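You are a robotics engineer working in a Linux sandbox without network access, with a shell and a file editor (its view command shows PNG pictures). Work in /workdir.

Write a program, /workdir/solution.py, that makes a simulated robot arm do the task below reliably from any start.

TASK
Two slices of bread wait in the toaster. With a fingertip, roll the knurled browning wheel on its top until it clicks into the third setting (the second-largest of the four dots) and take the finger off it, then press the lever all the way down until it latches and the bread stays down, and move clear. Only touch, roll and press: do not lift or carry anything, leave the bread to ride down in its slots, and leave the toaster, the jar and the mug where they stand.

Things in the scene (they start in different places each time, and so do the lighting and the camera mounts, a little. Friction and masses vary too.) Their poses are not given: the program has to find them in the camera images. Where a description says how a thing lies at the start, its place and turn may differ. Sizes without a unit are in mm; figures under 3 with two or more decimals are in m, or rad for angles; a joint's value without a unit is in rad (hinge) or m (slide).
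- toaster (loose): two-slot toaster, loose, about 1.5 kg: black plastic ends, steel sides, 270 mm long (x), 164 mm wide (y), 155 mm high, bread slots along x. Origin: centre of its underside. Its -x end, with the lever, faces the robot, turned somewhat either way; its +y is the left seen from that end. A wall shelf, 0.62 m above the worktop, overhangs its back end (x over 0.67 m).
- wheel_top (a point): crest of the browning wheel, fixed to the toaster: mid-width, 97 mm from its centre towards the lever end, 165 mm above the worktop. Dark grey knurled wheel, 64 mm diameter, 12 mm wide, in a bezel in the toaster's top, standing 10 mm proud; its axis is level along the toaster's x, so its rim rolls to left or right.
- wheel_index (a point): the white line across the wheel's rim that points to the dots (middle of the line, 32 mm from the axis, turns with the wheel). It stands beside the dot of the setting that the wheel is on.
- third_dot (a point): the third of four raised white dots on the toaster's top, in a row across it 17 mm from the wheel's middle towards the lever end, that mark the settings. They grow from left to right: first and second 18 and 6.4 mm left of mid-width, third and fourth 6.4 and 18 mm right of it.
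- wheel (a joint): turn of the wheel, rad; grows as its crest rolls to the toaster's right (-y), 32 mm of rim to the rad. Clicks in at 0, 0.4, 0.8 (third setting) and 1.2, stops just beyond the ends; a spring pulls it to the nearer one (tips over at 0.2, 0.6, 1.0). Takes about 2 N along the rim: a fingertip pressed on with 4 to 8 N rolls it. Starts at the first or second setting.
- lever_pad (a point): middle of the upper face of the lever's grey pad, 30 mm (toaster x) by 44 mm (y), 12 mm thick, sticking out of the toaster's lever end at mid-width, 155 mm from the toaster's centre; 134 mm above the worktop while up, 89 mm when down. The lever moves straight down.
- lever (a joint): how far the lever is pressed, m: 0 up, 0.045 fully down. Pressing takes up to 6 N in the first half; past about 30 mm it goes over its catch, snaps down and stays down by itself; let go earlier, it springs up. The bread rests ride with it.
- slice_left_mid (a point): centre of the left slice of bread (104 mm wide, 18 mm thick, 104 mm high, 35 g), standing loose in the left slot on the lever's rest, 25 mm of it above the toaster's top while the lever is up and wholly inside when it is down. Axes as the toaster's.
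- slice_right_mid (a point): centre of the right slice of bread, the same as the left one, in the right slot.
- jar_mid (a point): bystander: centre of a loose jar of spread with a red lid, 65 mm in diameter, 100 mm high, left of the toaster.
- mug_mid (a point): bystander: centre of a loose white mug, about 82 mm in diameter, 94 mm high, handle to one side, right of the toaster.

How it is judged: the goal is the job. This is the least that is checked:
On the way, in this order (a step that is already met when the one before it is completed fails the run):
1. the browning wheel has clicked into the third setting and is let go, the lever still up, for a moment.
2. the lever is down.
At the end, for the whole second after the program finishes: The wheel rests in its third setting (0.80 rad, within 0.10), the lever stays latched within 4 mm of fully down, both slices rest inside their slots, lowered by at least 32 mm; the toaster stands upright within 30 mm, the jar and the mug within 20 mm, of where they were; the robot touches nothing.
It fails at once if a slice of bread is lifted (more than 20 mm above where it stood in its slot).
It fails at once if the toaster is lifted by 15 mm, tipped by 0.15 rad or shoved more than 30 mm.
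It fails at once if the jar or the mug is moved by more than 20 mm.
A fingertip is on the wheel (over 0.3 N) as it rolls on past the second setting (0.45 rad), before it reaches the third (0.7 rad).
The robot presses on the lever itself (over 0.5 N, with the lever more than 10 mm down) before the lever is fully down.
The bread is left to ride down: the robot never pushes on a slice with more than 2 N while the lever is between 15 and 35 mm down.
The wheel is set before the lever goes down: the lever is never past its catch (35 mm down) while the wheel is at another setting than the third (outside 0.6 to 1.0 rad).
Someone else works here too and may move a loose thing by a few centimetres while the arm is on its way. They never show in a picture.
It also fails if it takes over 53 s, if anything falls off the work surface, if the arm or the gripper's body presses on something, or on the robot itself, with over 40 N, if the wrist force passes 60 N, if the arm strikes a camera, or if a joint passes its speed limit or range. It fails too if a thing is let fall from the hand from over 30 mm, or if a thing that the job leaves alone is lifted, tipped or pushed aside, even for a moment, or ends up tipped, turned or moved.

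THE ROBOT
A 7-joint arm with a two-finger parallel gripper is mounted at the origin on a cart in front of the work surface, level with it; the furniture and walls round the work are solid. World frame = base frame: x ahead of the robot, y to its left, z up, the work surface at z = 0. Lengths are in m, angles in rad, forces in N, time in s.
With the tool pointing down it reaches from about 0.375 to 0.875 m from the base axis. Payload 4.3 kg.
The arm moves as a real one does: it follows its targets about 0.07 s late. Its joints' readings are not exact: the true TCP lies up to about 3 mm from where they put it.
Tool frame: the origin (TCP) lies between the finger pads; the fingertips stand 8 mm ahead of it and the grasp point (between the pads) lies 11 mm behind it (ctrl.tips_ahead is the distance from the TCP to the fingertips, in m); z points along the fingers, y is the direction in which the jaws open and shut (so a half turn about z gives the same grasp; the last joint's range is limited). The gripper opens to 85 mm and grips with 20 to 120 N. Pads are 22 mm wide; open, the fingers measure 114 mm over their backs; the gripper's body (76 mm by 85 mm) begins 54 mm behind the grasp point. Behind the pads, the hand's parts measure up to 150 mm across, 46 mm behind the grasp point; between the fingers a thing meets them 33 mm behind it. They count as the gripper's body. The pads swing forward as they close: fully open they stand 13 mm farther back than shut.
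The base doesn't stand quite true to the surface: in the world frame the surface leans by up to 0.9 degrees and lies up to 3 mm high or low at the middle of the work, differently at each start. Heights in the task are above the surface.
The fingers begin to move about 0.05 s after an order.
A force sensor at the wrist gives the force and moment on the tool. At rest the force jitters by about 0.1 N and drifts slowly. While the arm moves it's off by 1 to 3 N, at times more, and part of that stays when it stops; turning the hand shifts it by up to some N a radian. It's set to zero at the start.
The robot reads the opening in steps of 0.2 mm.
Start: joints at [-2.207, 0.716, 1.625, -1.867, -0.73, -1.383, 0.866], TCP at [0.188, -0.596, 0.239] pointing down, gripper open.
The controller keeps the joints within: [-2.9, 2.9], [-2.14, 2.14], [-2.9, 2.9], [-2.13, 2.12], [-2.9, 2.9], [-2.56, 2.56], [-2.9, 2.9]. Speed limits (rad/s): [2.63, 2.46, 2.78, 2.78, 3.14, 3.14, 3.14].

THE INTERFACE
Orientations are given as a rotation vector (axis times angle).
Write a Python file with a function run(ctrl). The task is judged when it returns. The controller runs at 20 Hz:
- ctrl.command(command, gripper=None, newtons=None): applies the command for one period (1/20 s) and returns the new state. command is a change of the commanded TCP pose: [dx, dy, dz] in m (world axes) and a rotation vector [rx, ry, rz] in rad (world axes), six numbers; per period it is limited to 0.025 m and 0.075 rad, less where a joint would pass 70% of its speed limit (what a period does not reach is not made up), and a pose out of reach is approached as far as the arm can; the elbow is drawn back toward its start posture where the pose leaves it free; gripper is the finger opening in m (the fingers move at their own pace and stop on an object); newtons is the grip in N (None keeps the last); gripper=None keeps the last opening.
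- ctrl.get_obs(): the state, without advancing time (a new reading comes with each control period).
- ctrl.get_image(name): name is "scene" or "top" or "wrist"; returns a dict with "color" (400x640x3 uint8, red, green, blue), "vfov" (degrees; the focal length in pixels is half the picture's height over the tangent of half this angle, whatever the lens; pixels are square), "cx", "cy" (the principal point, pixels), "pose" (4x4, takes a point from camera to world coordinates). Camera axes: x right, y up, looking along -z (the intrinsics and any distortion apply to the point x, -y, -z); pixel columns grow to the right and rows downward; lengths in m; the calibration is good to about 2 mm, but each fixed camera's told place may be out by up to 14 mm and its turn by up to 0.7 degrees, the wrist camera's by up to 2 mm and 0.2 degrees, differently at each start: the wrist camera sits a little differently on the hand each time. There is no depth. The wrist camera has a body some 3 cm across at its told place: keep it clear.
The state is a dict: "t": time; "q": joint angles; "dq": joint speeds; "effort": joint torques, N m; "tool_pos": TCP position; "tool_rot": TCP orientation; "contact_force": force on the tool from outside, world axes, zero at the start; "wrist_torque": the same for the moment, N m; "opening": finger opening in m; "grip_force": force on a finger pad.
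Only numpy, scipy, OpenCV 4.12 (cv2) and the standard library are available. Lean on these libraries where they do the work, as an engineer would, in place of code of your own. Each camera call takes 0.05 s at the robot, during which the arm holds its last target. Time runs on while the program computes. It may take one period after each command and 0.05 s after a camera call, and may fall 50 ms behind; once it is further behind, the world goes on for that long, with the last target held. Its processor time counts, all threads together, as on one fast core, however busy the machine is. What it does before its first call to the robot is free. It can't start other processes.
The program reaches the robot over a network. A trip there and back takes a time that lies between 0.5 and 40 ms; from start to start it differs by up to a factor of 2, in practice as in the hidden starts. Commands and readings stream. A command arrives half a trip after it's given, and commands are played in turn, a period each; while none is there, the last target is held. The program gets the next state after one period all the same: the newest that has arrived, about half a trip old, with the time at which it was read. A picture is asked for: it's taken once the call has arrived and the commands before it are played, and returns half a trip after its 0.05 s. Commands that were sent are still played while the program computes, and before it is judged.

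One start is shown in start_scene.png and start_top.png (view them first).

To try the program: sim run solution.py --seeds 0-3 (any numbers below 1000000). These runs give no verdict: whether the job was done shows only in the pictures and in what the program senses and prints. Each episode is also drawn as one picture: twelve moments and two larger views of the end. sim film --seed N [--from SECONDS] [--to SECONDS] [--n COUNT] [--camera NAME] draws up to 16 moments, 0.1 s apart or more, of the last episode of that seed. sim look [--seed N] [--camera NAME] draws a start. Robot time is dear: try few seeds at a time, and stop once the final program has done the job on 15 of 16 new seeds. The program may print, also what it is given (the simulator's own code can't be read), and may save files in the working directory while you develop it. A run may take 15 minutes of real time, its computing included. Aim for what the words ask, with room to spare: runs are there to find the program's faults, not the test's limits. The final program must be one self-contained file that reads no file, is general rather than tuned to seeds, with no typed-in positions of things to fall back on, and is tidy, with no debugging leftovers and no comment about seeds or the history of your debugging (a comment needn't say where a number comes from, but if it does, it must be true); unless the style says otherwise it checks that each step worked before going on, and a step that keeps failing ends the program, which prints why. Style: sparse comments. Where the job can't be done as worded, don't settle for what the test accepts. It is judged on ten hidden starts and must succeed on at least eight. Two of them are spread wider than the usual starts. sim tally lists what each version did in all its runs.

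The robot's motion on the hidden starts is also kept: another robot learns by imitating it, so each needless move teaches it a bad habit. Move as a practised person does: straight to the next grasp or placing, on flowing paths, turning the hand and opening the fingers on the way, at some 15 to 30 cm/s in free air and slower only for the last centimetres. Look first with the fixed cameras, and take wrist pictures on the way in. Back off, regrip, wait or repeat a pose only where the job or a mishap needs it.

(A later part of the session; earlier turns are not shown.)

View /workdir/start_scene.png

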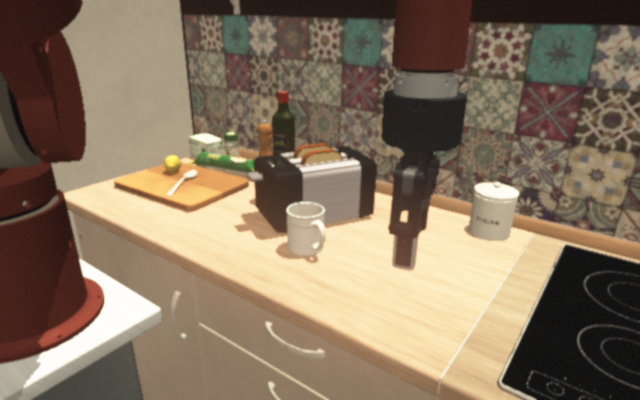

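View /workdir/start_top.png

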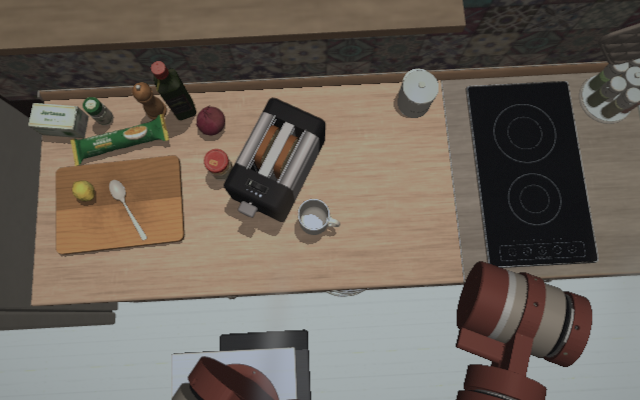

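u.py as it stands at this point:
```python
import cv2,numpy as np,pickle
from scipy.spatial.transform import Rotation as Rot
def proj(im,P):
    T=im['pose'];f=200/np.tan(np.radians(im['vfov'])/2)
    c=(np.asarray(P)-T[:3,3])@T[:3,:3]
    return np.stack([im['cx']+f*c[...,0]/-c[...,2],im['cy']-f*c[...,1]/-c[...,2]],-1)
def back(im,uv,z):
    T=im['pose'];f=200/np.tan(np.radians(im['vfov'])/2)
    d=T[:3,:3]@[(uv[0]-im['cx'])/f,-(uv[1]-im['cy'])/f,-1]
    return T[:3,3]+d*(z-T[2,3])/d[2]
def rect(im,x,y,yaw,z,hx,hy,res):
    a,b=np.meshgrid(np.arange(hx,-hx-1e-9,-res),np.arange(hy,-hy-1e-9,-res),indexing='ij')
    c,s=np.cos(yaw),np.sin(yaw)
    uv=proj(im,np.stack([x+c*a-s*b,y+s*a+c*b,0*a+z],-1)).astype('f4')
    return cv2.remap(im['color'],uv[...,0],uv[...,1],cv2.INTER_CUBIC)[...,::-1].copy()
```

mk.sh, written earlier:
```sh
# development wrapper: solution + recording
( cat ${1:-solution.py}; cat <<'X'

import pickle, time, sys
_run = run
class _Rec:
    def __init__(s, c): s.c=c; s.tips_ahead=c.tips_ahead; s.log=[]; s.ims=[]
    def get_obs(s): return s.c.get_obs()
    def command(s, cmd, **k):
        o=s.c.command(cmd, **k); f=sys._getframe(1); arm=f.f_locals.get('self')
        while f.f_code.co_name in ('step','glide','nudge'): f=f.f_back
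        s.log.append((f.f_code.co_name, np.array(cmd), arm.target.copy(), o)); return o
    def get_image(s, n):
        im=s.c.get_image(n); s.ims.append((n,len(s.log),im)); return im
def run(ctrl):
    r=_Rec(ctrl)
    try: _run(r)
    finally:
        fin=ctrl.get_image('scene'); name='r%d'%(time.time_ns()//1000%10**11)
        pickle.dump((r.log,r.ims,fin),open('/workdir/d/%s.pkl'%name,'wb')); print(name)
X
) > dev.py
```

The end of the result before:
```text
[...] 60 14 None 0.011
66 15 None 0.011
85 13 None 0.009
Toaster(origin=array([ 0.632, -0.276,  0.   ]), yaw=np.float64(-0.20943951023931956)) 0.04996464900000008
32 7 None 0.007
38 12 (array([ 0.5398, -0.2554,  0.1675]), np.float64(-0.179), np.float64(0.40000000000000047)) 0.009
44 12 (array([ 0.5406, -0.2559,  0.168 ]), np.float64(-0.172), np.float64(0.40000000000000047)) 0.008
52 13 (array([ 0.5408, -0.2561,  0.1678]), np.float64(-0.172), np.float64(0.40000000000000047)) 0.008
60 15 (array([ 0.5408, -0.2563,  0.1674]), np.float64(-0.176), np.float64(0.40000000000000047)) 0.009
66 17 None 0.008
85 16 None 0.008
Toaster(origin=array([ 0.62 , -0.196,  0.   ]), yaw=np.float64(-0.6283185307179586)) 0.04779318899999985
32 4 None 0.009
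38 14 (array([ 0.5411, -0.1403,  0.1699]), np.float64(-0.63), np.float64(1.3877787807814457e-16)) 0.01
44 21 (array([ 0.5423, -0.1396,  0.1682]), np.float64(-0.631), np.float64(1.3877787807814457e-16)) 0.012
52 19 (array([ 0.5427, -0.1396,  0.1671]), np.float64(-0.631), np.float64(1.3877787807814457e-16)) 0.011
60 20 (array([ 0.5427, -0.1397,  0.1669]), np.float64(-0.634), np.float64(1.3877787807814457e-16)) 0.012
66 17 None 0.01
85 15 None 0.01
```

```bash
cd /workdir; sh mk.sh; sim run dev.py --seeds 0,1; cat > show.py <<'E'
from u import *
import sys
np.set_printoptions(precision=1,suppress=True,linewidth=190,sign=' ',floatmode='fixed')
log,ims,fin=pickle.load(open('d/%s.pkl'%sys.argv[1],'rb'))
for i,(n,c,t,o) in enumerate(log):
    if len(sys.argv)>2 and n not in sys.argv[2:]: continue
    p=o['tool_pos']-[0,0,.008]
    print(i,n[:6],'%.2f'%o['t'],t[:3]*1e3,(p-t[:3])*1e3,'F',o['contact_force'],'q',' '.join('%.2f'%v for v in o['q'][:4]),'dq %.1f'%abs(o['dq']).max())
E
```

```text
seed 0: ran (8.57 s)
  peaks (forces smoothed over 0.04 s; joint_speed as a share of its limit): {'wrist_N': 31.81, 'joint_speed': 0.18}
  printed:
    Toaster(origin=array([ 0.644, -0.272,  0.   ]), yaw=np.float64(0.10471975511965978)) Toaster(origin=array([ 0.63776223, -0.26702855,  0.00273624]), yaw=np.float64(0.09962017566141279)) 1.3877787807814457e-16
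    Toaster(origin=array([ 0.63878831, -0.26700594,  0.00120129]), yaw=np.float64(0.10046804549504003)) 1.3877787807814457e-16
    0.0009398761561973112 Toaster(origin=array([ 0.63871457, -0.2668912 ,  0.00148404]), yaw=np.float64(0.09873976783965487)) 0.40000000000000047
    r17354533026
seed 1: ran (7.55 s)
  peaks (forces smoothed over 0.04 s; joint_speed as a share of its limit): {'wrist_N': 42.24, 'joint_speed': 0.81}
  printed:
    Toaster(origin=array([ 0.532, -0.184,  0.   ]), yaw=np.float64(0.47123889803846897)) Toaster(origin=array([ 0.54434727, -0.19532539,  0.00057555]), yaw=np.float64(0.5072035929197132)) 0.40000000000000047
    Toaster(origin=array([ 0.54482049, -0.19606442, -0.00096436]), yaw=np.float64(0.5066123131778609)) 0.40000000000000047
    -0.0017567412820991002 Toaster(origin=array([ 0.5451499 , -0.19604572, -0.00065624]), yaw=np.float64(0.5032910314133258)) 0.40000000000000047
    r17353922667
seed 0 drawn, picture: /workdir/pics/film_8_0.png
seed 1 drawn, picture: /workdir/pics/film_8_1.png
2 run
```

```bash
cd /workdir; python3 show.py r17354533026 close_in roll_wheel leave_wheel; python3 show.py r17353922667
```

```text
39 close_ 2.15 [ 502.6 -330.6  248.4] [-1.8 -0.6  2.3] F [-0.1  1.2 -0.5] q -1.62 0.77 1.82 -1.93 dq 0.1
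40 close_ 2.20 [ 505.4 -323.8  246.2] [-4.0 -7.0  3.8] F [-1.7 -0.9 -0.0] q -1.62 0.77 1.82 -1.93 dq 0.2
41 close_ 2.25 [ 507.7 -317.0  243.7] [ -4.7 -12.7   5.7] F [-1.5 -1.6  0.6] q -1.62 0.76 1.82 -1.93 dq 0.2
42 close_ 2.30 [ 509.6 -310.1  240.8] [ -3.7 -15.7   7.2] F [-1.2 -0.9  0.8] q -1.61 0.76 1.81 -1.93 dq 0.3
43 close_ 2.35 [ 511.0 -303.4  237.7] [ -2.2 -16.3   8.0] F [-0.6 -1.1  0.2] q -1.60 0.76 1.81 -1.94 dq 0.3
44 close_ 2.40 [ 512.2 -296.9  234.3] [ -1.4 -15.5   8.1] F [-0.6 -0.7 -0.2] q -1.59 0.76 1.80 -1.95 dq 0.3
45 close_ 2.45 [ 513.2 -290.7  230.7] [ -1.5 -13.9   7.8] F [-0.9  0.1 -0.2] q -1.58 0.75 1.80 -1.96 dq 0.3
46 close_ 2.50 [ 514.0 -284.9  227.0] [ -1.8 -11.9   7.6] F [-1.2 -0.4 -0.1] q -1.57 0.75 1.80 -1.98 dq 0.3
47 close_ 2.55 [ 514.7 -279.7  223.2] [-2.0 -9.8  7.4] F [-1.0 -0.2 -0.2] q -1.56 0.75 1.79 -1.99 dq 0.3
48 close_ 2.60 [ 515.4 -275.2  219.5] [-2.0 -7.7  7.3] F [-1.1 -0.6 -0.1] q -1.55 0.75 1.79 -2.00 dq 0.3
49 close_ 2.65 [ 516.3 -271.4  215.8] [-2.0 -5.8  7.2] F [-0.7  0.0 -0.1] q -1.54 0.75 1.78 -2.01 dq 0.2
50 close_ 2.70 [ 517.3 -268.6  212.3] [-2.0 -4.4  7.2] F [-0.9  0.4 -0.5] q -1.53 0.75 1.78 -2.02 dq 0.2
51 close_ 2.75 [ 518.5 -266.7  208.9] [-2.2 -3.3  7.3] F [-0.8  0.2 -0.5] q -1.53 0.75 1.77 -2.02 dq 0.2
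52 close_ 2.80 [ 520.1 -265.9  205.7] [-2.8 -2.1  7.3] F [-0.6 -0.2 -0.4] q -1.52 0.75 1.77 -2.03 dq 0.1
53 roll_w 2.93 [ 521.7 -265.2  202.6] [-2.3 -1.0  2.9] F [-0.4 -0.2 -0.4] q -1.50 0.75 1.75 -2.03 dq 0.1
54 roll_w 2.98 [ 523.6 -264.7  199.4] [-4.3 -1.2  4.6] F [-1.3 -0.7  0.2] q -1.50 0.76 1.75 -2.03 dq 0.1
55 roll_w 3.03 [ 525.7 -264.3  196.2] [-5.4 -1.0  6.1] F [-1.2 -0.8  0.7] q -1.50 0.76 1.74 -2.03 dq 0.1
56 roll_w 3.08 [ 527.8 -264.0  193.1] [-5.4 -0.8  6.7] F [-0.8  0.1  0.6] q -1.49 0.76 1.74 -2.03 dq 0.2
57 roll_w 3.13 [ 529.9 -263.8  190.1] [-5.4 -0.7  6.3] F [-1.0 -0.4  0.1] q -1.48 0.77 1.73 -2.03 dq 0.2
58 roll_w 3.18 [ 532.0 -263.7  187.2] [-5.7 -0.7  5.1] F [-1.0 -0.7 -0.3] q -1.48 0.78 1.72 -2.03 dq 0.2
59 roll_w 3.23 [ 534.1 -263.7  184.4] [-6.1 -0.5  4.0] F [-0.9 -0.7 -0.6] q -1.47 0.78 1.71 -2.03 dq 0.2
60 roll_w 3.28 [ 535.9 -263.7  181.9] [-5.9 -0.1  3.1] F [-1.1 -0.5 -0.3] q -1.46 0.79 1.70 -2.03 dq 0.2
61 roll_w 3.33 [ 537.6 -263.8  179.6] [-5.0  0.3  2.7] F [-0.9 -0.6 -0.4] q -1.45 0.79 1.69 -2.02 dq 0.2
62 roll_w 3.38 [ 539.0 -263.9  177.6] [-3.6  0.5  2.7] F [-1.0 -0.5 -0.4] q -1.44 0.80 1.68 -2.02 dq 0.1
63 roll_w 3.43 [ 540.1 -263.9  175.9] [-2.2  0.7  2.7] F [-0.9 -0.4  0.2] q -1.44 0.80 1.67 -2.02 dq 0.1
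64 roll_w 3.48 [ 540.8 -264.0  174.5] [-0.9  0.8  2.5] F [-0.8 -0.1 -0.0] q -1.43 0.80 1.67 -2.01 dq 0.1
65 roll_w 3.53 [ 541.0 -264.0  173.6] [-0.0  0.7  2.0] F [-0.5 -0.2 -0.4] q -1.43 0.81 1.66 -2.01 dq 0.1
66 roll_w 3.58 [ 541.0 -264.0  173.0] [ 0.5  0.6  1.4] F [-0.9 -0.5 -0.2] q -1.43 0.81 1.66 -2.01 dq 0.1
67 roll_w 3.63 [ 541.0 -264.0  172.4] [ 0.6  0.4  1.2] F [-1.1 -0.5 -0.7] q -1.42 0.81 1.66 -2.01 dq 0.0
68 roll_w 3.68 [ 541.0 -264.0  171.8] [ 0.7  0.2  1.3] F [-0.9 -0.4 -0.0] q -1.42 0.81 1.66 -2.01 dq 0.0
69 roll_w 3.73 [ 541.0 -264.0  171.2] [ 0.8 -0.0  1.5] F [-1.0 -0.3 -0.2] q -1.42 0.81 1.65 -2.01 dq 0.0
70 roll_w 3.78 [ 541.0 -264.0  170.6] [ 1.0 -0.3  1.9] F [-1.0 -0.6  0.0] q -1.42 0.81 1.65 -2.01 dq 0.0
71 roll_w 3.83 [ 541.0 -264.0  170.0] [ 1.2 -0.6  2.1] F [-1.0 -0.6  0.2] q -1.42 0.81 1.65 -2.01 dq 0.0
72 roll_w 3.88 [ 541.0 -264.0  169.4] [ 1.3 -1.0  2.3] F [-0.9 -0.5  0.0] q -1.42 0.81 1.65 -2.01 dq 0.0
73 roll_w 3.93 [ 541.0 -264.0  168.8] [ 1.5 -1.2  2.4] F [-1.2 -0.3 -0.3] q -1.42 0.81 1.65 -2.01 dq 0.0
74 roll_w 3.98 [ 541.0 -264.0  168.2] [ 1.6 -1.3  2.5] F [-1.1 -0.4  0.2] q -1.42 0.81 1.65 -2.01 dq 0.0
75 roll_w 4.03 [ 541.0 -264.0  167.6] [ 1.7 -1.3  2.6] F [-1.1 -0.2  0.3] q -1.42 0.81 1.64 -2.01 dq 0.0
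76 roll_w 4.08 [ 541.0 -264.0  167.0] [ 1.6 -1.2  2.5] F [-0.9 -0.6  0.1] q -1.42 0.81 1.64 -2.01 dq 0.0
77 roll_w 4.13 [ 541.0 -264.0  166.4] [ 1.4 -0.9  2.3] F [-0.7 -1.0  0.2] q -1.42 0.81 1.64 -2.01 dq 0.0
78 roll_w 4.18 [ 541.0 -264.0  165.8] [ 1.0 -0.7  2.1] F [-0.9 -0.6 -0.1] q -1.42 0.81 1.64 -2.02 dq 0.0
79 roll_w 4.23 [ 541.0 -264.0  165.2] [ 0.7 -0.5  1.9] F [-0.8 -0.6  0.1] q -1.42 0.81 1.64 -2.02 dq 0.0
80 roll_w 4.28 [ 541.0 -264.0  164.6] [ 0.4 -0.3  1.9] F [-0.8 -0.4 -0.2] q -1.42 0.81 1.64 -2.02 dq 0.0
81 roll_w 4.33 [ 541.0 -264.0  164.0] [ 0.3 -0.3  1.9] F [-1.0 -0.4 -0.1] q -1.42 0.81 1.63 -2.02 dq 0.0
82 roll_w 4.38 [ 541.0 -264.0  163.4] [ 0.3 -0.4  1.9] F [-1.2 -0.1  2.7] q -1.42 0.81 1.63 -2.02 dq 0.0
83 roll_w 4.43 [ 541.0 -264.0  163.2] [ 0.4 -0.4  1.7] F [-3.0  2.1 12.0] q -1.42 0.81 1.63 -2.02 dq 0.0
84 roll_w 4.48 [ 541.0 -264.0  163.5] [ 0.6 -0.4  1.0] F [-5.3  4.0 20.4] q -1.41 0.81 1.63 -2.02 dq 0.0
85 roll_w 4.53 [ 541.0 -264.0  164.0] [ 0.6 -0.3  0.3] F [-6.6  5.1 24.4] q -1.41 0.81 1.63 -2.02 dq 0.0
86 roll_w 4.58 [ 541.0 -264.0  164.5] [ 0.6 -0.2 -0.2] F [-7.0  5.1 24.8] q -1.41 0.81 1.63 -2.02 dq 0.0
87 roll_w 4.63 [ 541.0 -264.0  165.0] [ 0.6 -0.2 -0.7] F [-7.0  5.2 24.9] q -1.41 0.81 1.63 -2.02 dq 0.0
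88 roll_w 4.68 [ 541.0 -264.0  165.5] [ 0.6 -0.3 -1.1] F [-7.2  4.8 23.4] q -1.41 0.81 1.63 -2.02 dq 0.0
89 roll_w 4.73 [ 541.0 -264.0  166.0] [ 0.6 -0.4 -1.5] F [-6.4  3.7 19.0] q -1.41 0.81 1.63 -2.02 dq 0.0
90 roll_w 4.78 [ 541.0 -264.0  166.5] [ 0.6 -0.6 -1.7] F [-5.9  2.2 12.5] q -1.41 0.81 1.63 -2.02 dq 0.0
91 roll_w 4.83 [ 541.0 -264.1  166.9] [ 0.5 -0.4 -1.7] F [-3.5  0.7  5.9] q -1.41 0.81 1.63 -2.02 dq 0.0
92 roll_w 4.88 [ 541.0 -264.4  166.9] [ 0.3  0.0 -1.5] F [-1.0 -0.4  1.0] q -1.41 0.80 1.63 -2.02 dq 0.0
93 roll_w 4.93 [ 541.1 -264.9  166.8] [ 0.0  0.7 -1.1] F [-0.7 -0.2  0.0] q -1.41 0.80 1.63 -2.02 dq 0.0
94 roll_w 4.98 [ 541.2 -265.6  166.6] [-0.3  1.6 -0.8] F [-0.7 -0.3 -0.0] q -1.41 0.80 1.63 -2.02 dq 0.0
95 roll_w 5.03 [ 541.2 -266.4  166.4] [-0.8  2.5 -0.7] F [-0.8 -0.4 -0.0] q -1.41 0.80 1.63 -2.02 dq 0.0
96 roll_w 5.08 [ 541.3 -267.5  166.2] [-1.3  3.2 -0.8] F [-0.7  0.1  0.3] q -1.41 0.80 1.63 -2.02 dq 0.0
97 roll_w 5.13 [ 541.5 -268.6  166.0] [-1.3  3.7 -0.7] F [-1.5  1.3  3.7] q -1.41 0.80 1.63 -2.02 dq 0.0
98 roll_w 5.18 [ 541.6 -269.9  166.0] [-1.0  4.0 -0.5] F [-5.4  1.5  4.9] q -1.41 0.80 1.62 -2.02 dq 0.1
99 roll_w 5.23 [ 541.7 -271.3  165.9] [-0.5  4.2 -0.1] F [-3.3  1.4  2.9] q -1.41 0.80 1.62 -2.01 dq 0.1
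100 roll_w 5.28 [ 541.9 -272.8  165.8] [ 0.2  4.5  0.4] F [-0.7 -0.5 -0.2] q -1.41 0.80 1.62 -2.01 dq 0.1
101 roll_w 5.33 [ 542.0 -274.3  165.5] [ 0.8  4.8  1.2] F [-0.9 -0.3 -0.1] q -1.41 0.80 1.62 -2.01 dq 0.1
102 roll_w 5.38 [ 542.2 -275.9  165.2] [ 1.2  5.0  1.8] F [-0.8 -0.1  0.2] q -1.41 0.80 1.62 -2.00 dq 0.1
103 roll_w 5.43 [ 542.4 -277.5  164.9] [ 1.3  5.3  1.9] F [-0.9 -0.3 -0.0] q -1.42 0.80 1.62 -2.00 dq 0.1
104 roll_w 5.48 [ 542.5 -279.1  164.6] [ 1.3  5.4  1.8] F [-0.9 -0.3  0.0] q -1.42 0.81 1.61 -2.00 dq 0.1
105 roll_w 5.53 [ 542.7 -280.7  164.3] [ 1.2  4.9  1.6] F [-0.0  1.6 18.2] q -1.42 0.81 1.61 -2.00 dq 0.1
106 roll_w 5.58 [ 542.8 -282.2  164.8] [ 1.3  4.2  0.9] F [-3.5  2.0 34.2] q -1.42 0.81 1.61 -1.99 dq 0.1
107 roll_w 5.63 [ 543.0 -283.6  165.3] [ 1.5  3.6  0.4] F [-6.2  0.5 32.3] q -1.42 0.81 1.61 -1.99 dq 0.1
108 roll_w 5.68 [ 543.1 -284.9  165.8] [ 1.4  3.3  0.1] F [-2.8 -0.7 18.4] q -1.42 0.81 1.61 -1.99 dq 0.1
109 roll_w 5.73 [ 543.2 -286.0  166.2] [ 1.3  3.0 -0.1] F [-1.1 -1.6  5.0] q -1.42 0.81 1.61 -1.98 dq 0.1
110 roll_w 5.78 [ 543.3 -287.0  166.0] [ 1.3  2.6  0.3] F [-0.8 -0.6  0.1] q -1.42 0.81 1.61 -1.98 dq 0.1
111 roll_w 5.83 [ 543.4 -287.9  165.6] [ 1.0  2.1  0.9] F [-0.7 -0.5 -0.1] q -1.42 0.81 1.60 -1.98 dq 0.0
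112 roll_w 5.88 [ 543.5 -288.6  165.2] [ 0.7  1.7  1.3] F [-0.8 -0.6  0.3] q -1.42 0.81 1.60 -1.98 dq 0.0
113 roll_w 5.93 [ 543.5 -289.1  164.9] [ 0.4  1.5  1.4] F [-0.6 -0.2  0.2] q -1.42 0.81 1.60 -1.98 dq 0.0
114 roll_w 5.98 [ 543.6 -289.4  164.5] [ 0.1  1.1  1.2] F [ 0.2 -0.1  2.8] q -1.42 0.81 1.60 -1.98 dq 0.0
115 roll_w 6.03 [ 543.6 -289.5  164.3] [ 0.1  0.4  0.9] F [ 2.0 -0.6 10.0] q -1.42 0.81 1.60 -1.98 dq 0.0
116 roll_w 6.08 [ 543.6 -289.5  164.6] [ 0.2 -0.4  0.4] F [ 1.7 -1.0 12.6] q -1.42 0.82 1.60 -1.98 dq 0.0
117 roll_w 6.13 [ 543.6 -289.5  164.9] [ 0.2 -0.8 -0.0] F [ 1.8 -1.5 12.6] q -1.42 0.82 1.60 -1.98 dq 0.0
118 roll_w 6.18 [ 543.6 -289.5  165.2] [ 0.2 -1.0 -0.3] F [ 1.7 -1.2 12.0] q -1.42 0.82 1.60 -1.97 dq 0.0
119 leave_ 6.23 [ 543.8 -289.4  165.8] [ 0.1 -1.0 -0.9] F [ 0.7 -0.9 10.5] q -1.42 0.82 1.60 -1.97 dq 0.0
120 leave_ 6.28 [ 544.4 -289.4  166.9] [-0.4 -1.2 -1.9] F [-0.9 -0.5  8.3] q -1.42 0.82 1.60 -1.97 dq 0.0
121 leave_ 6.33 [ 545.0 -289.3  168.4] [-0.8 -1.4 -3.2] F [-3.5  0.4  4.1] q -1.42 0.82 1.60 -1.97 dq 0.0
122 leave_ 6.38 [ 545.5 -289.3  170.3] [-1.0 -1.9 -4.6] F [-0.8 -0.3 -0.2] q -1.42 0.82 1.60 -1.97 dq 0.0
123 leave_ 6.43 [ 545.6 -289.3  172.4] [-1.2 -2.5 -5.8] F [-1.1 -0.4 -0.4] q -1.42 0.81 1.60 -1.97 dq 0.1
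124 leave_ 6.48 [ 545.0 -289.3  174.8] [-1.0 -2.7 -6.7] F [-1.2 -0.5 -0.3] q -1.42 0.81 1.60 -1.96 dq 0.1
125 leave_ 6.53 [ 543.6 -289.5  177.2] [ 0.1 -2.6 -7.2] F [-1.4 -1.1 -0.2] q -1.42 0.81 1.60 -1.96 dq 0.1
126 leave_ 6.58 [ 540.9 -289.4  179.5] [ 2.7 -1.9 -6.9] F [-1.0 -0.9 -0.4] q -1.42 0.80 1.60 -1.96 dq 0.1
127 leave_ 6.63 [ 537.1 -289.0  181.3] [ 6.6 -1.1 -5.4] F [-0.8 -0.2 -0.5] q -1.43 0.80 1.60 -1.96 dq 0.1
128 leave_ 6.68 [ 532.3 -288.3  182.6] [10.8 -1.1 -2.5] F [ 0.8 -0.5  0.3] q -1.43 0.79 1.61 -1.96 dq 0.2
129 leave_ 6.73 [ 526.9 -287.3  183.4] [13.5 -1.5  0.3] F [-0.2 -0.9  0.7] q -1.44 0.78 1.62 -1.97 dq 0.2
130 leave_ 6.78 [ 521.0 -286.2  183.8] [14.8 -1.6  2.2] F [-0.5 -0.9  0.5] q -1.45 0.77 1.63 -1.98 dq 0.3
131 leave_ 6.83 [ 514.9 -285.1  183.9] [14.9 -1.2  3.0] F [-0.1 -0.6  0.7] q -1.47 0.76 1.64 -2.00 dq 0.4
132 leave_ 6.88 [ 508.8 -284.0  183.5] [13.7 -1.0  3.1] F [-0.2 -0.3  1.1] q -1.48 0.75 1.65 -2.02 dq 0.4
133 leave_ 6.93 [ 503.0 -283.0  182.7] [11.6 -1.1  3.1] F [-1.0 -0.2  0.6] q -1.50 0.74 1.66 -2.04 dq 0.4
134 leave_ 6.98 [ 497.7 -282.4  181.5] [ 9.6 -1.3  3.1] F [-1.0 -0.3  0.4] q -1.51 0.73 1.67 -2.06 dq 0.4
135 leave_ 7.03 [ 493.1 -282.0  180.0] [ 7.9 -1.2  3.4] F [-0.7 -1.0  0.3] q -1.53 0.72 1.68 -2.08 dq 0.3
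136 leave_ 7.08 [ 489.5 -282.1  178.2] [ 6.0 -0.6  3.7] F [-0.9 -0.4  0.3] q -1.54 0.72 1.68 -2.09 dq 0.3
0 swing_ 0.12 [ 187.9 -595.4  231.0] [-0.4 -0.6 -0.1] F [ 0.2 -0.0 -0.1] q -2.21 0.72 1.62 -1.87 dq 0.0
1 swing_ 0.17 [ 189.1 -593.8  231.2] [-1.6 -2.2 -0.3] F [-0.0  0.2 -0.3] q -2.21 0.72 1.62 -1.87 dq 0.0
2 swing_ 0.22 [ 191.1 -591.1  231.7] [-3.4 -4.9 -0.5] F [-0.2 -0.2 -0.1] q -2.21 0.72 1.62 -1.87 dq 0.2
3 swing_ 0.27 [ 193.7 -587.4  232.2] [-5.1 -8.0 -0.5] F [-0.3 -0.4 -0.2] q -2.21 0.72 1.63 -1.87 dq 0.2
4 swing_ 0.32 [ 197.1 -582.8  232.9] [ -6.1 -10.7  -0.5] F [-0.6 -0.7  0.4] q -2.21 0.71 1.63 -1.87 dq 0.3
5 swing_ 0.37 [ 201.1 -577.3  233.7] [ -6.7 -12.2  -0.5] F [-0.6 -0.9  0.0] q -2.21 0.71 1.65 -1.88 dq 0.4
6 swing_ 0.42 [ 205.6 -571.0  234.6] [ -7.1 -13.1  -0.6] F [-0.1 -0.0  0.3] q -2.21 0.71 1.66 -1.89 dq 0.4
7 swing_ 0.47 [ 210.7 -563.9  235.6] [ -7.6 -13.9  -0.7] F [-0.1  0.2  0.3] q -2.21 0.71 1.68 -1.91 dq 0.5
8 swing_ 0.52 [ 216.3 -556.2  236.6] [ -8.1 -14.9  -0.8] F [-0.7  0.5  0.5] q -2.21 0.71 1.70 -1.92 dq 0.6
9 swing_ 0.57 [ 222.4 -547.7  237.8] [ -8.7 -16.1  -0.9] F [ 0.5  0.6  0.9] q -2.22 0.71 1.72 -1.93 dq 0.6
10 swing_ 0.62 [ 228.9 -538.7  238.9] [ -9.2 -17.4  -1.0] F [-0.8  0.4 -0.4] q -2.22 0.70 1.74 -1.95 dq 0.7
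11 swing_ 0.67 [ 235.7 -529.2  240.2] [ -9.6 -18.5  -1.0] F [-0.6 -0.1 -0.8] q -2.22 0.70 1.76 -1.97 dq 0.7
12 swing_ 0.72 [ 242.9 -519.2  241.4] [-10.4 -19.4  -1.0] F [ 0.6 -0.1 -1.1] q -2.22 0.70 1.78 -1.98 dq 0.7
13 swing_ 0.77 [ 250.4 -508.7  242.7] [-11.7 -20.4  -1.0] F [ 0.4  0.7 -0.5] q -2.22 0.70 1.81 -2.00 dq 0.7
14 swing_ 0.82 [ 258.1 -497.9  243.9] [-13.2 -21.5  -1.0] F [-0.3  0.4 -0.4] q -2.22 0.70 1.83 -2.01 dq 0.8
15 swing_ 0.87 [ 266.0 -486.8  245.2] [-14.4 -22.4  -0.9] F [-0.3  0.2 -0.6] q -2.22 0.70 1.86 -2.03 dq 0.8
16 swing_ 0.92 [ 274.1 -475.4  246.4] [-15.1 -23.1  -0.8] F [-0.7  0.2 -0.5] q -2.21 0.70 1.89 -2.05 dq 0.8
17 swing_ 0.97 [ 282.3 -463.8  247.6] [-15.5 -23.6  -0.7] F [ 0.7  0.4 -0.2] q -2.21 0.70 1.91 -2.06 dq 0.8
18 swing_ 1.02 [ 290.6 -452.0  248.7] [-15.6 -23.9  -0.5] F [ 0.2 -0.3  0.6] q -2.20 0.70 1.94 -2.08 dq 0.8
19 swing_ 1.07 [ 298.9 -440.2  249.8] [-15.5 -24.0  -0.4] F [-0.9  0.2  0.3] q -2.19 0.70 1.96 -2.09 dq 0.8
20 swing_ 1.12 [ 307.2 -428.3  250.8] [-15.1 -23.9  -0.4] F [-0.2  0.0 -0.2] q -2.18 0.70 1.98 -2.10 dq 0.8
21 swing_ 1.17 [ 315.5 -416.5  251.8] [-15.6 -23.5  -0.5] F [-1.2 -0.1 -0.8] q -2.17 0.70 2.00 -2.11 dq 1.0
22 swing_ 1.22 [ 323.6 -404.7  252.6] [-14.4 -22.0  -1.4] F [-1.0  0.6  0.8] q -2.15 0.68 2.00 -2.12 dq 1.7
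23 swing_ 1.27 [ 331.6 -393.0  253.3] [ -8.2 -19.2  -3.5] F [ 2.1  1.8  1.4] q -2.14 0.63 1.98 -2.13 dq 2.0
24 swing_ 1.32 [ 339.5 -381.6  253.9] [ -5.3 -17.6  -6.7] F [ 2.1  1.8 -0.3] q -2.13 0.56 1.92 -2.13 dq 2.1
25 swing_ 1.37 [ 347.1 -370.4  254.3] [-10.2 -20.4  -7.8] F [ 1.7  1.2 -0.9] q -2.11 0.47 1.85 -2.13 dq 2.0
26 swing_ 1.42 [ 354.4 -359.4  254.6] [-18.7 -25.7  -5.1] F [-0.1 -0.0 -1.2] q -2.07 0.37 1.78 -2.13 dq 1.9
27 swing_ 1.47 [ 361.5 -348.9  254.7] [-24.7 -30.3   0.3] F [-1.0  0.5 -0.7] q -2.03 0.29 1.72 -2.13 dq 1.5
28 swing_ 1.52 [ 368.2 -338.7  254.7] [-25.6 -31.9   5.8] F [-0.8 -0.4  1.2] q -1.98 0.23 1.67 -2.13 dq 1.3
29 swing_ 1.57 [ 374.5 -329.1  254.5] [-22.4 -30.5   9.1] F [-0.1  1.3  0.6] q -1.93 0.19 1.63 -2.13 dq 1.1
30 swing_ 1.62 [ 380.4 -319.9  254.0] [-18.1 -27.3   9.8] F [-0.1  2.6 -0.1] q -1.88 0.17 1.59 -2.13 dq 1.0
31 swing_ 1.67 [ 385.8 -311.3  253.4] [-14.7 -23.9   8.5] F [-0.2  2.5  0.5] q -1.84 0.16 1.55 -2.13 dq 0.9
32 swing_ 1.72 [ 390.6 -303.4  252.5] [-12.9 -21.4   6.0] F [ 0.1  1.1 -0.1] q -1.79 0.16 1.51 -2.13 dq 0.9
33 swing_ 1.77 [ 395.0 -296.1  251.4] [-12.4 -20.1   3.4] F [-0.3  1.5  0.1] q -1.74 0.17 1.47 -2.13 dq 0.9
34 swing_ 1.82 [ 398.7 -289.6  250.0] [-12.1 -19.1   1.4] F [ 0.2  1.4  0.2] q -1.70 0.17 1.43 -2.13 dq 0.8
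35 close_ 1.95 [ 402.4 -283.4  248.3] [ -8.2 -10.7  -1.9] F [ 0.8  1.8 -0.5] q -1.63 0.18 1.37 -2.13 dq 0.2
36 close_ 2.00 [ 406.1 -277.7  245.9] [-10.2 -14.1   0.2] F [-0.6  0.0  0.1] q -1.62 0.18 1.37 -2.13 dq 0.2
37 close_ 2.05 [ 409.9 -272.7  242.9] [-10.6 -15.3   2.4] F [-0.3  0.5  0.6] q -1.60 0.18 1.35 -2.13 dq 0.5
38 close_ 2.10 [ 413.6 -268.1  239.4] [-10.3 -14.7   4.0] F [ 0.3  0.8  0.6] q -1.57 0.18 1.33 -2.13 dq 0.7
39 close_ 2.15 [ 417.2 -264.1  235.6] [-10.6 -13.3   4.9] F [ 0.3  1.9  0.0] q -1.53 0.18 1.29 -2.13 dq 0.8
40 close_ 2.20 [ 420.7 -260.5  231.6] [-11.4 -12.6   5.4] F [ 0.5  1.4 -0.3] q -1.49 0.19 1.25 -2.13 dq 0.8
41 close_ 2.25 [ 424.0 -257.4  227.3] [-12.1 -12.3   5.6] F [ 0.5  1.0 -0.1] q -1.45 0.20 1.22 -2.13 dq 0.8
42 close_ 2.30 [ 427.2 -254.7  223.0] [-12.1 -11.6   5.5] F [ 0.5  1.0  0.2] q -1.41 0.21 1.19 -2.13 dq 0.7
43 close_ 2.35 [ 430.1 -252.4  218.6] [-11.4 -10.3   5.2] F [ 0.1  1.1  0.4] q -1.38 0.22 1.16 -2.13 dq 0.6
44 close_ 2.40 [ 432.8 -250.4  214.4] [-10.4  -8.7   4.8] F [ 0.2  0.6  0.7] q -1.35 0.23 1.14 -2.13 dq 0.6
45 close_ 2.45 [ 435.2 -248.8  210.5] [-9.4 -7.3  4.2] F [ 0.2  0.6  0.2] q -1.32 0.24 1.12 -2.13 dq 0.5
46 close_ 2.50 [ 437.2 -247.5  206.8] [-8.7 -6.3  3.5] F [ 0.5  1.4  0.1] q -1.30 0.25 1.10 -2.13 dq 0.4
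47 close_ 2.55 [ 439.0 -246.6  203.6] [-8.0 -5.6  2.6] F [ 0.2  1.2 -0.3] q -1.28 0.26 1.08 -2.13 dq 0.4
48 roll_w 2.68 [ 440.8 -245.6  200.3] [-6.8 -4.8 -1.9] F [ 0.3  0.7 -0.3] q -1.24 0.28 1.05 -2.13 dq 0.1
49 roll_w 2.73 [ 442.7 -244.5  196.9] [-8.6 -5.6  0.6] F [-0.8  0.7  0.3] q -1.24 0.28 1.04 -2.13 dq 0.1
50 roll_w 2.78 [ 444.7 -243.5  193.6] [-8.8 -6.5  2.8] F [-0.3  1.2  1.0] q -1.23 0.29 1.04 -2.13 dq 0.2
51 roll_w 2.83 [ 446.7 -242.5  190.3] [-8.1 -7.7  4.0] F [ 0.2  0.9  0.7] q -1.22 0.29 1.03 -2.13 dq 0.3
52 roll_w 2.88 [ 448.6 -241.5  187.1] [-7.8 -8.7  4.0] F [-0.1  0.9  0.6] q -1.21 0.30 1.01 -2.13 dq 0.3
53 roll_w 2.93 [ 450.5 -240.6  184.1] [-8.3 -8.9  3.0] F [-0.2  0.5  0.8] q -1.19 0.31 1.00 -2.13 dq 0.3
54 roll_w 2.98 [ 452.2 -239.7  181.2] [-9.0 -7.9  1.5] F [-0.5  0.6 -0.1] q -1.17 0.32 0.99 -2.13 dq 0.3
55 roll_w 3.03 [ 453.8 -239.0  178.7] [-9.1 -6.0 -0.2] F [ 0.2  0.6 -0.3] q -1.16 0.33 0.98 -2.13 dq 0.3
56 roll_w 3.08 [ 455.1 -238.4  176.4] [-8.3 -3.8 -1.5] F [-0.1  0.8 -0.6] q -1.15 0.34 0.97 -2.13 dq 0.2
57 roll_w 3.13 [ 456.0 -237.9  174.5] [-7.1 -1.9 -2.5] F [-0.3  1.1  0.3] q -1.14 0.34 0.96 -2.13 dq 0.2
58 roll_w 3.18 [ 456.7 -237.6  173.0] [-5.7 -0.6 -3.2] F [ 0.2  1.2 -0.3] q -1.13 0.35 0.96 -2.13 dq 0.1
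59 roll_w 3.23 [ 456.9 -237.5  172.0] [-4.5 -0.1 -3.7] F [ 0.6  1.2 -0.6] q -1.12 0.35 0.96 -2.13 dq 0.1
60 roll_w 3.28 [ 456.9 -237.5  171.4] [-3.8 -0.1 -3.9] F [ 0.4  1.2 -0.3] q -1.12 0.35 0.95 -2.13 dq 0.1
61 roll_w 3.33 [ 456.9 -237.5  170.8] [-3.8 -0.5 -3.6] F [-0.0  0.9 -0.1] q -1.12 0.36 0.95 -2.13 dq 0.1
62 roll_w 3.38 [ 456.9 -237.5  170.2] [-4.1 -1.0 -3.3] F [ 0.0  0.7 -0.1] q -1.12 0.36 0.95 -2.13 dq 0.1
63 roll_w 3.43 [ 456.9 -237.5  169.6] [-4.5 -1.7 -2.9] F [ 0.0  0.9  0.2] q -1.11 0.36 0.94 -2.13 dq 0.1
64 roll_w 3.48 [ 456.9 -237.5  169.0] [-4.7 -2.3 -2.6] F [ 0.2  1.0  0.0] q -1.11 0.36 0.94 -2.13 dq 0.1
65 roll_w 3.53 [ 456.9 -237.5  168.4] [-4.8 -2.8 -2.2] F [-0.2  1.0  0.0] q -1.11 0.36 0.94 -2.13 dq 0.1
66 roll_w 3.58 [ 456.9 -237.5  167.8] [-4.7 -3.1 -1.9] F [-0.0  0.9 -0.2] q -1.11 0.36 0.93 -2.13 dq 0.1
67 roll_w 3.63 [ 456.9 -237.5  167.2] [-4.6 -3.1 -1.7] F [ 0.3  0.9 -0.1] q -1.11 0.36 0.93 -2.13 dq 0.1
68 roll_w 3.68 [ 456.9 -237.5  166.6] [-4.5 -2.8 -1.8] F [ 0.1  0.9 -0.1] q -1.10 0.36 0.93 -2.13 dq 0.1
69 roll_w 3.73 [ 456.9 -237.5  166.0] [-4.4 -2.5 -2.0] F [-0.1  0.6  0.9] q -1.10 0.36 0.92 -2.13 dq 0.1
70 roll_w 3.78 [ 456.9 -237.5  165.4] [-4.4 -2.3 -2.2] F [-3.7  1.7 19.7] q -1.10 0.36 0.92 -2.13 dq 0.1
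71 roll_w 3.83 [ 456.9 -237.5  165.9] [-4.3 -2.4 -3.2] F [-7.0  3.7 37.4] q -1.09 0.36 0.92 -2.12 dq 0.1
72 roll_w 3.88 [ 456.9 -237.5  166.4] [-4.2 -2.6 -3.9] F [-8.7  4.8 44.7] q -1.09 0.36 0.91 -2.12 dq 0.0
73 roll_w 3.93 [ 456.9 -237.5  166.9] [-3.9 -2.8 -4.2] F [-11.3   2.5  40.2] q -1.09 0.36 0.91 -2.12 dq 0.0
74 roll_w 3.98 [ 456.9 -237.5  167.4] [-3.6 -3.0 -4.6] F [-13.5   0.2  36.5] q -1.09 0.36 0.91 -2.12 dq 0.0
75 roll_w 4.03 [ 456.9 -237.5  167.9] [-3.4 -3.1 -5.0] F [-14.6  -1.1  34.6] q -1.09 0.36 0.91 -2.12 dq 0.0
76 roll_w 4.08 [ 456.9 -237.5  168.4] [-3.4 -3.1 -5.4] F [-15.2  -1.5  33.1] q -1.09 0.36 0.91 -2.12 dq 0.0
77 roll_w 4.13 [ 456.9 -237.5  168.9] [-3.2 -3.2 -5.8] F [-15.2  -2.5  27.6] q -1.09 0.36 0.91 -2.12 dq 0.0
78 roll_w 4.18 [ 456.9 -237.5  169.4] [-3.1 -3.2 -6.0] F [-10.5  -2.0  17.9] q -1.09 0.36 0.91 -2.12 dq 0.0
79 roll_w 4.23 [ 457.0 -237.6  169.9] [-3.1 -3.0 -6.2] F [-7.1 -1.7  8.4] q -1.09 0.36 0.91 -2.12 dq 0.0
80 roll_w 4.28 [ 457.1 -237.9  170.1] [-3.0 -2.4 -6.0] F [-1.4  0.8  1.1] q -1.09 0.36 0.91 -2.12 dq 0.0
81 roll_w 4.33 [ 457.4 -238.4  169.8] [-2.9 -1.8 -5.4] F [-0.0  0.9  0.1] q -1.09 0.36 0.91 -2.12 dq 0.0
82 roll_w 4.38 [ 457.7 -239.0  169.6] [-2.8 -1.0 -4.8] F [ 0.1  1.2 -0.1] q -1.09 0.36 0.91 -2.12 dq 0.0
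83 roll_w 4.43 [ 458.1 -239.8  169.3] [-3.1 -0.4 -4.1] F [-0.0  0.9 -0.0] q -1.09 0.36 0.91 -2.12 dq 0.0
84 roll_w 4.48 [ 458.6 -240.6  169.0] [-3.3  0.0 -3.3] F [-0.1  1.0 -0.0] q -1.09 0.36 0.92 -2.12 dq 0.0
85 roll_w 4.53 [ 459.2 -241.6  168.7] [-3.4  0.3 -2.6] F [ 0.1  1.1 -0.0] q -1.09 0.36 0.92 -2.11 dq 0.0
86 roll_w 4.58 [ 459.7 -242.6  168.4] [-3.6  0.5 -2.0] F [ 0.2  0.9  0.4] q -1.09 0.36 0.92 -2.11 dq 0.0
87 roll_w 4.63 [ 460.3 -243.6  168.1] [-3.8  0.6 -1.9] F [ 0.4  1.2  0.1] q -1.10 0.36 0.92 -2.11 dq 0.1
88 roll_w 4.68 [ 460.9 -244.7  167.9] [-3.9  0.5 -1.9] F [ 0.2  1.0 -0.1] q -1.10 0.37 0.92 -2.11 dq 0.1
89 roll_w 4.73 [ 461.4 -245.6  167.6] [-3.8  0.1 -2.1] F [ 0.2  0.9  0.3] q -1.10 0.37 0.92 -2.11 dq 0.1
90 roll_w 4.78 [ 461.9 -246.5  167.3] [-3.7 -0.2 -2.4] F [ 0.1  0.9 -0.1] q -1.10 0.37 0.92 -2.10 dq 0.1
91 roll_w 4.83 [ 462.3 -247.3  167.0] [-3.6 -0.4 -2.7] F [ 0.1  0.9  0.2] q -1.10 0.37 0.92 -2.10 dq 0.1
92 roll_w 4.88 [ 462.6 -247.9  166.7] [-3.5 -0.5 -2.9] F [-2.7  0.6 17.5] q -1.10 0.38 0.92 -2.10 dq 0.0
93 roll_w 4.93 [ 462.9 -248.3  167.2] [-3.2 -0.8 -3.6] F [-5.1  0.2 29.7] q -1.10 0.38 0.92 -2.10 dq 0.0
94 roll_w 4.98 [ 463.1 -248.6  167.7] [-2.9 -1.2 -4.0] F [-5.5 -0.4 24.7] q -1.10 0.38 0.92 -2.10 dq 0.0
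95 roll_w 5.03 [ 463.1 -248.7  168.2] [-2.8 -1.7 -4.2] F [-2.8  1.5  9.5] q -1.10 0.38 0.92 -2.09 dq 0.0
96 roll_w 5.08 [ 463.1 -248.7  168.4] [-2.7 -2.2 -4.2] F [-0.2  1.6  0.6] q -1.10 0.38 0.92 -2.09 dq 0.0
97 roll_w 5.13 [ 463.1 -248.7  168.2] [-2.8 -2.5 -3.8] F [ 0.3  1.1  0.2] q -1.10 0.38 0.92 -2.09 dq 0.0
98 roll_w 5.18 [ 463.1 -248.7  167.9] [-2.9 -2.6 -3.5] F [-0.0  1.1  0.2] q -1.10 0.38 0.92 -2.09 dq 0.0
99 leave_ 5.23 [ 463.3 -248.6  168.0] [-3.1 -2.7 -3.7] F [ 0.0  1.2  0.2] q -1.10 0.38 0.92 -2.09 dq 0.0
100 leave_ 5.28 [ 463.8 -248.3  169.0] [-3.6 -3.0 -4.6] F [ 0.2  1.2 -0.1] q -1.10 0.38 0.92 -2.09 dq 0.0
101 leave_ 5.33 [ 464.4 -248.0  170.5] [-4.5 -3.4 -6.0] F [-0.1  1.1 -0.2] q -1.10 0.38 0.92 -2.09 dq 0.1
102 leave_ 5.38 [ 464.8 -247.8  172.5] [-5.6 -3.7 -7.4] F [-0.2  0.8 -0.4] q -1.10 0.38 0.92 -2.09 dq 0.1
103 leave_ 5.43 [ 464.9 -247.7  174.9] [-5.9 -3.5 -8.1] F [-0.1  0.5 -0.8] q -1.10 0.38 0.92 -2.09 dq 0.1
104 leave_ 5.48 [ 464.4 -248.0  177.4] [-4.5 -2.5 -8.0] F [-0.3  0.9 -0.5] q -1.10 0.38 0.92 -2.08 dq 0.1
105 leave_ 5.53 [ 463.1 -248.7  179.9] [-1.4 -0.8 -7.2] F [ 0.3  0.7  0.1] q -1.10 0.37 0.92 -2.08 dq 0.1
106 leave_ 5.58 [ 460.7 -249.9  182.0] [ 3.0  1.4 -5.7] F [ 0.6  1.2 -0.1] q -1.10 0.36 0.93 -2.07 dq 0.1
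107 leave_ 5.63 [ 457.2 -251.3  183.5] [ 7.3  3.3 -3.8] F [ 1.1  1.6  0.2] q -1.11 0.36 0.93 -2.07 dq 0.2
108 leave_ 5.68 [ 452.9 -253.1  184.3] [11.0  4.4 -1.6] F [ 0.4  1.7 -0.4] q -1.11 0.35 0.93 -2.07 dq 0.2
109 leave_ 5.73 [ 447.8 -255.0  184.6] [ 14.4   4.7   0.9] F [ 0.9  1.6  0.4] q -1.12 0.34 0.93 -2.07 dq 0.2
110 leave_ 5.78 [ 442.4 -257.1  184.4] [ 15.7   4.7   2.9] F [ 1.2  1.3  0.1] q -1.12 0.33 0.93 -2.07 dq 0.3
111 leave_ 5.83 [ 436.8 -259.2  183.8] [ 14.8   4.4   3.9] F [ 0.6  1.1  0.6] q -1.12 0.33 0.92 -2.08 dq 0.3
112 leave_ 5.88 [ 431.2 -261.3  182.7] [ 13.1   3.8   3.9] F [ 0.2  1.1  0.1] q -1.13 0.32 0.90 -2.09 dq 0.3
113 leave_ 5.93 [ 425.8 -263.4  181.4] [ 10.5   2.6   3.4] F [ 0.3  0.9 -0.2] q -1.13 0.31 0.88 -2.10 dq 0.4
114 leave_ 5.98 [ 421.0 -265.4  179.8] [ 7.5  1.0  3.0] F [-1.1  0.2 -0.3] q -1.12 0.31 0.86 -2.10 dq 0.5
115 leave_ 6.03 [ 416.8 -267.3  178.0] [ 4.7 -0.2  2.8] F [-0.4  0.2  0.6] q -1.11 0.31 0.83 -2.11 dq 0.6
116 leave_ 6.08 [ 413.7 -268.8  176.0] [ 2.2 -1.3  2.9] F [ 0.2  0.4  0.2] q -1.10 0.31 0.80 -2.11 dq 0.6
```

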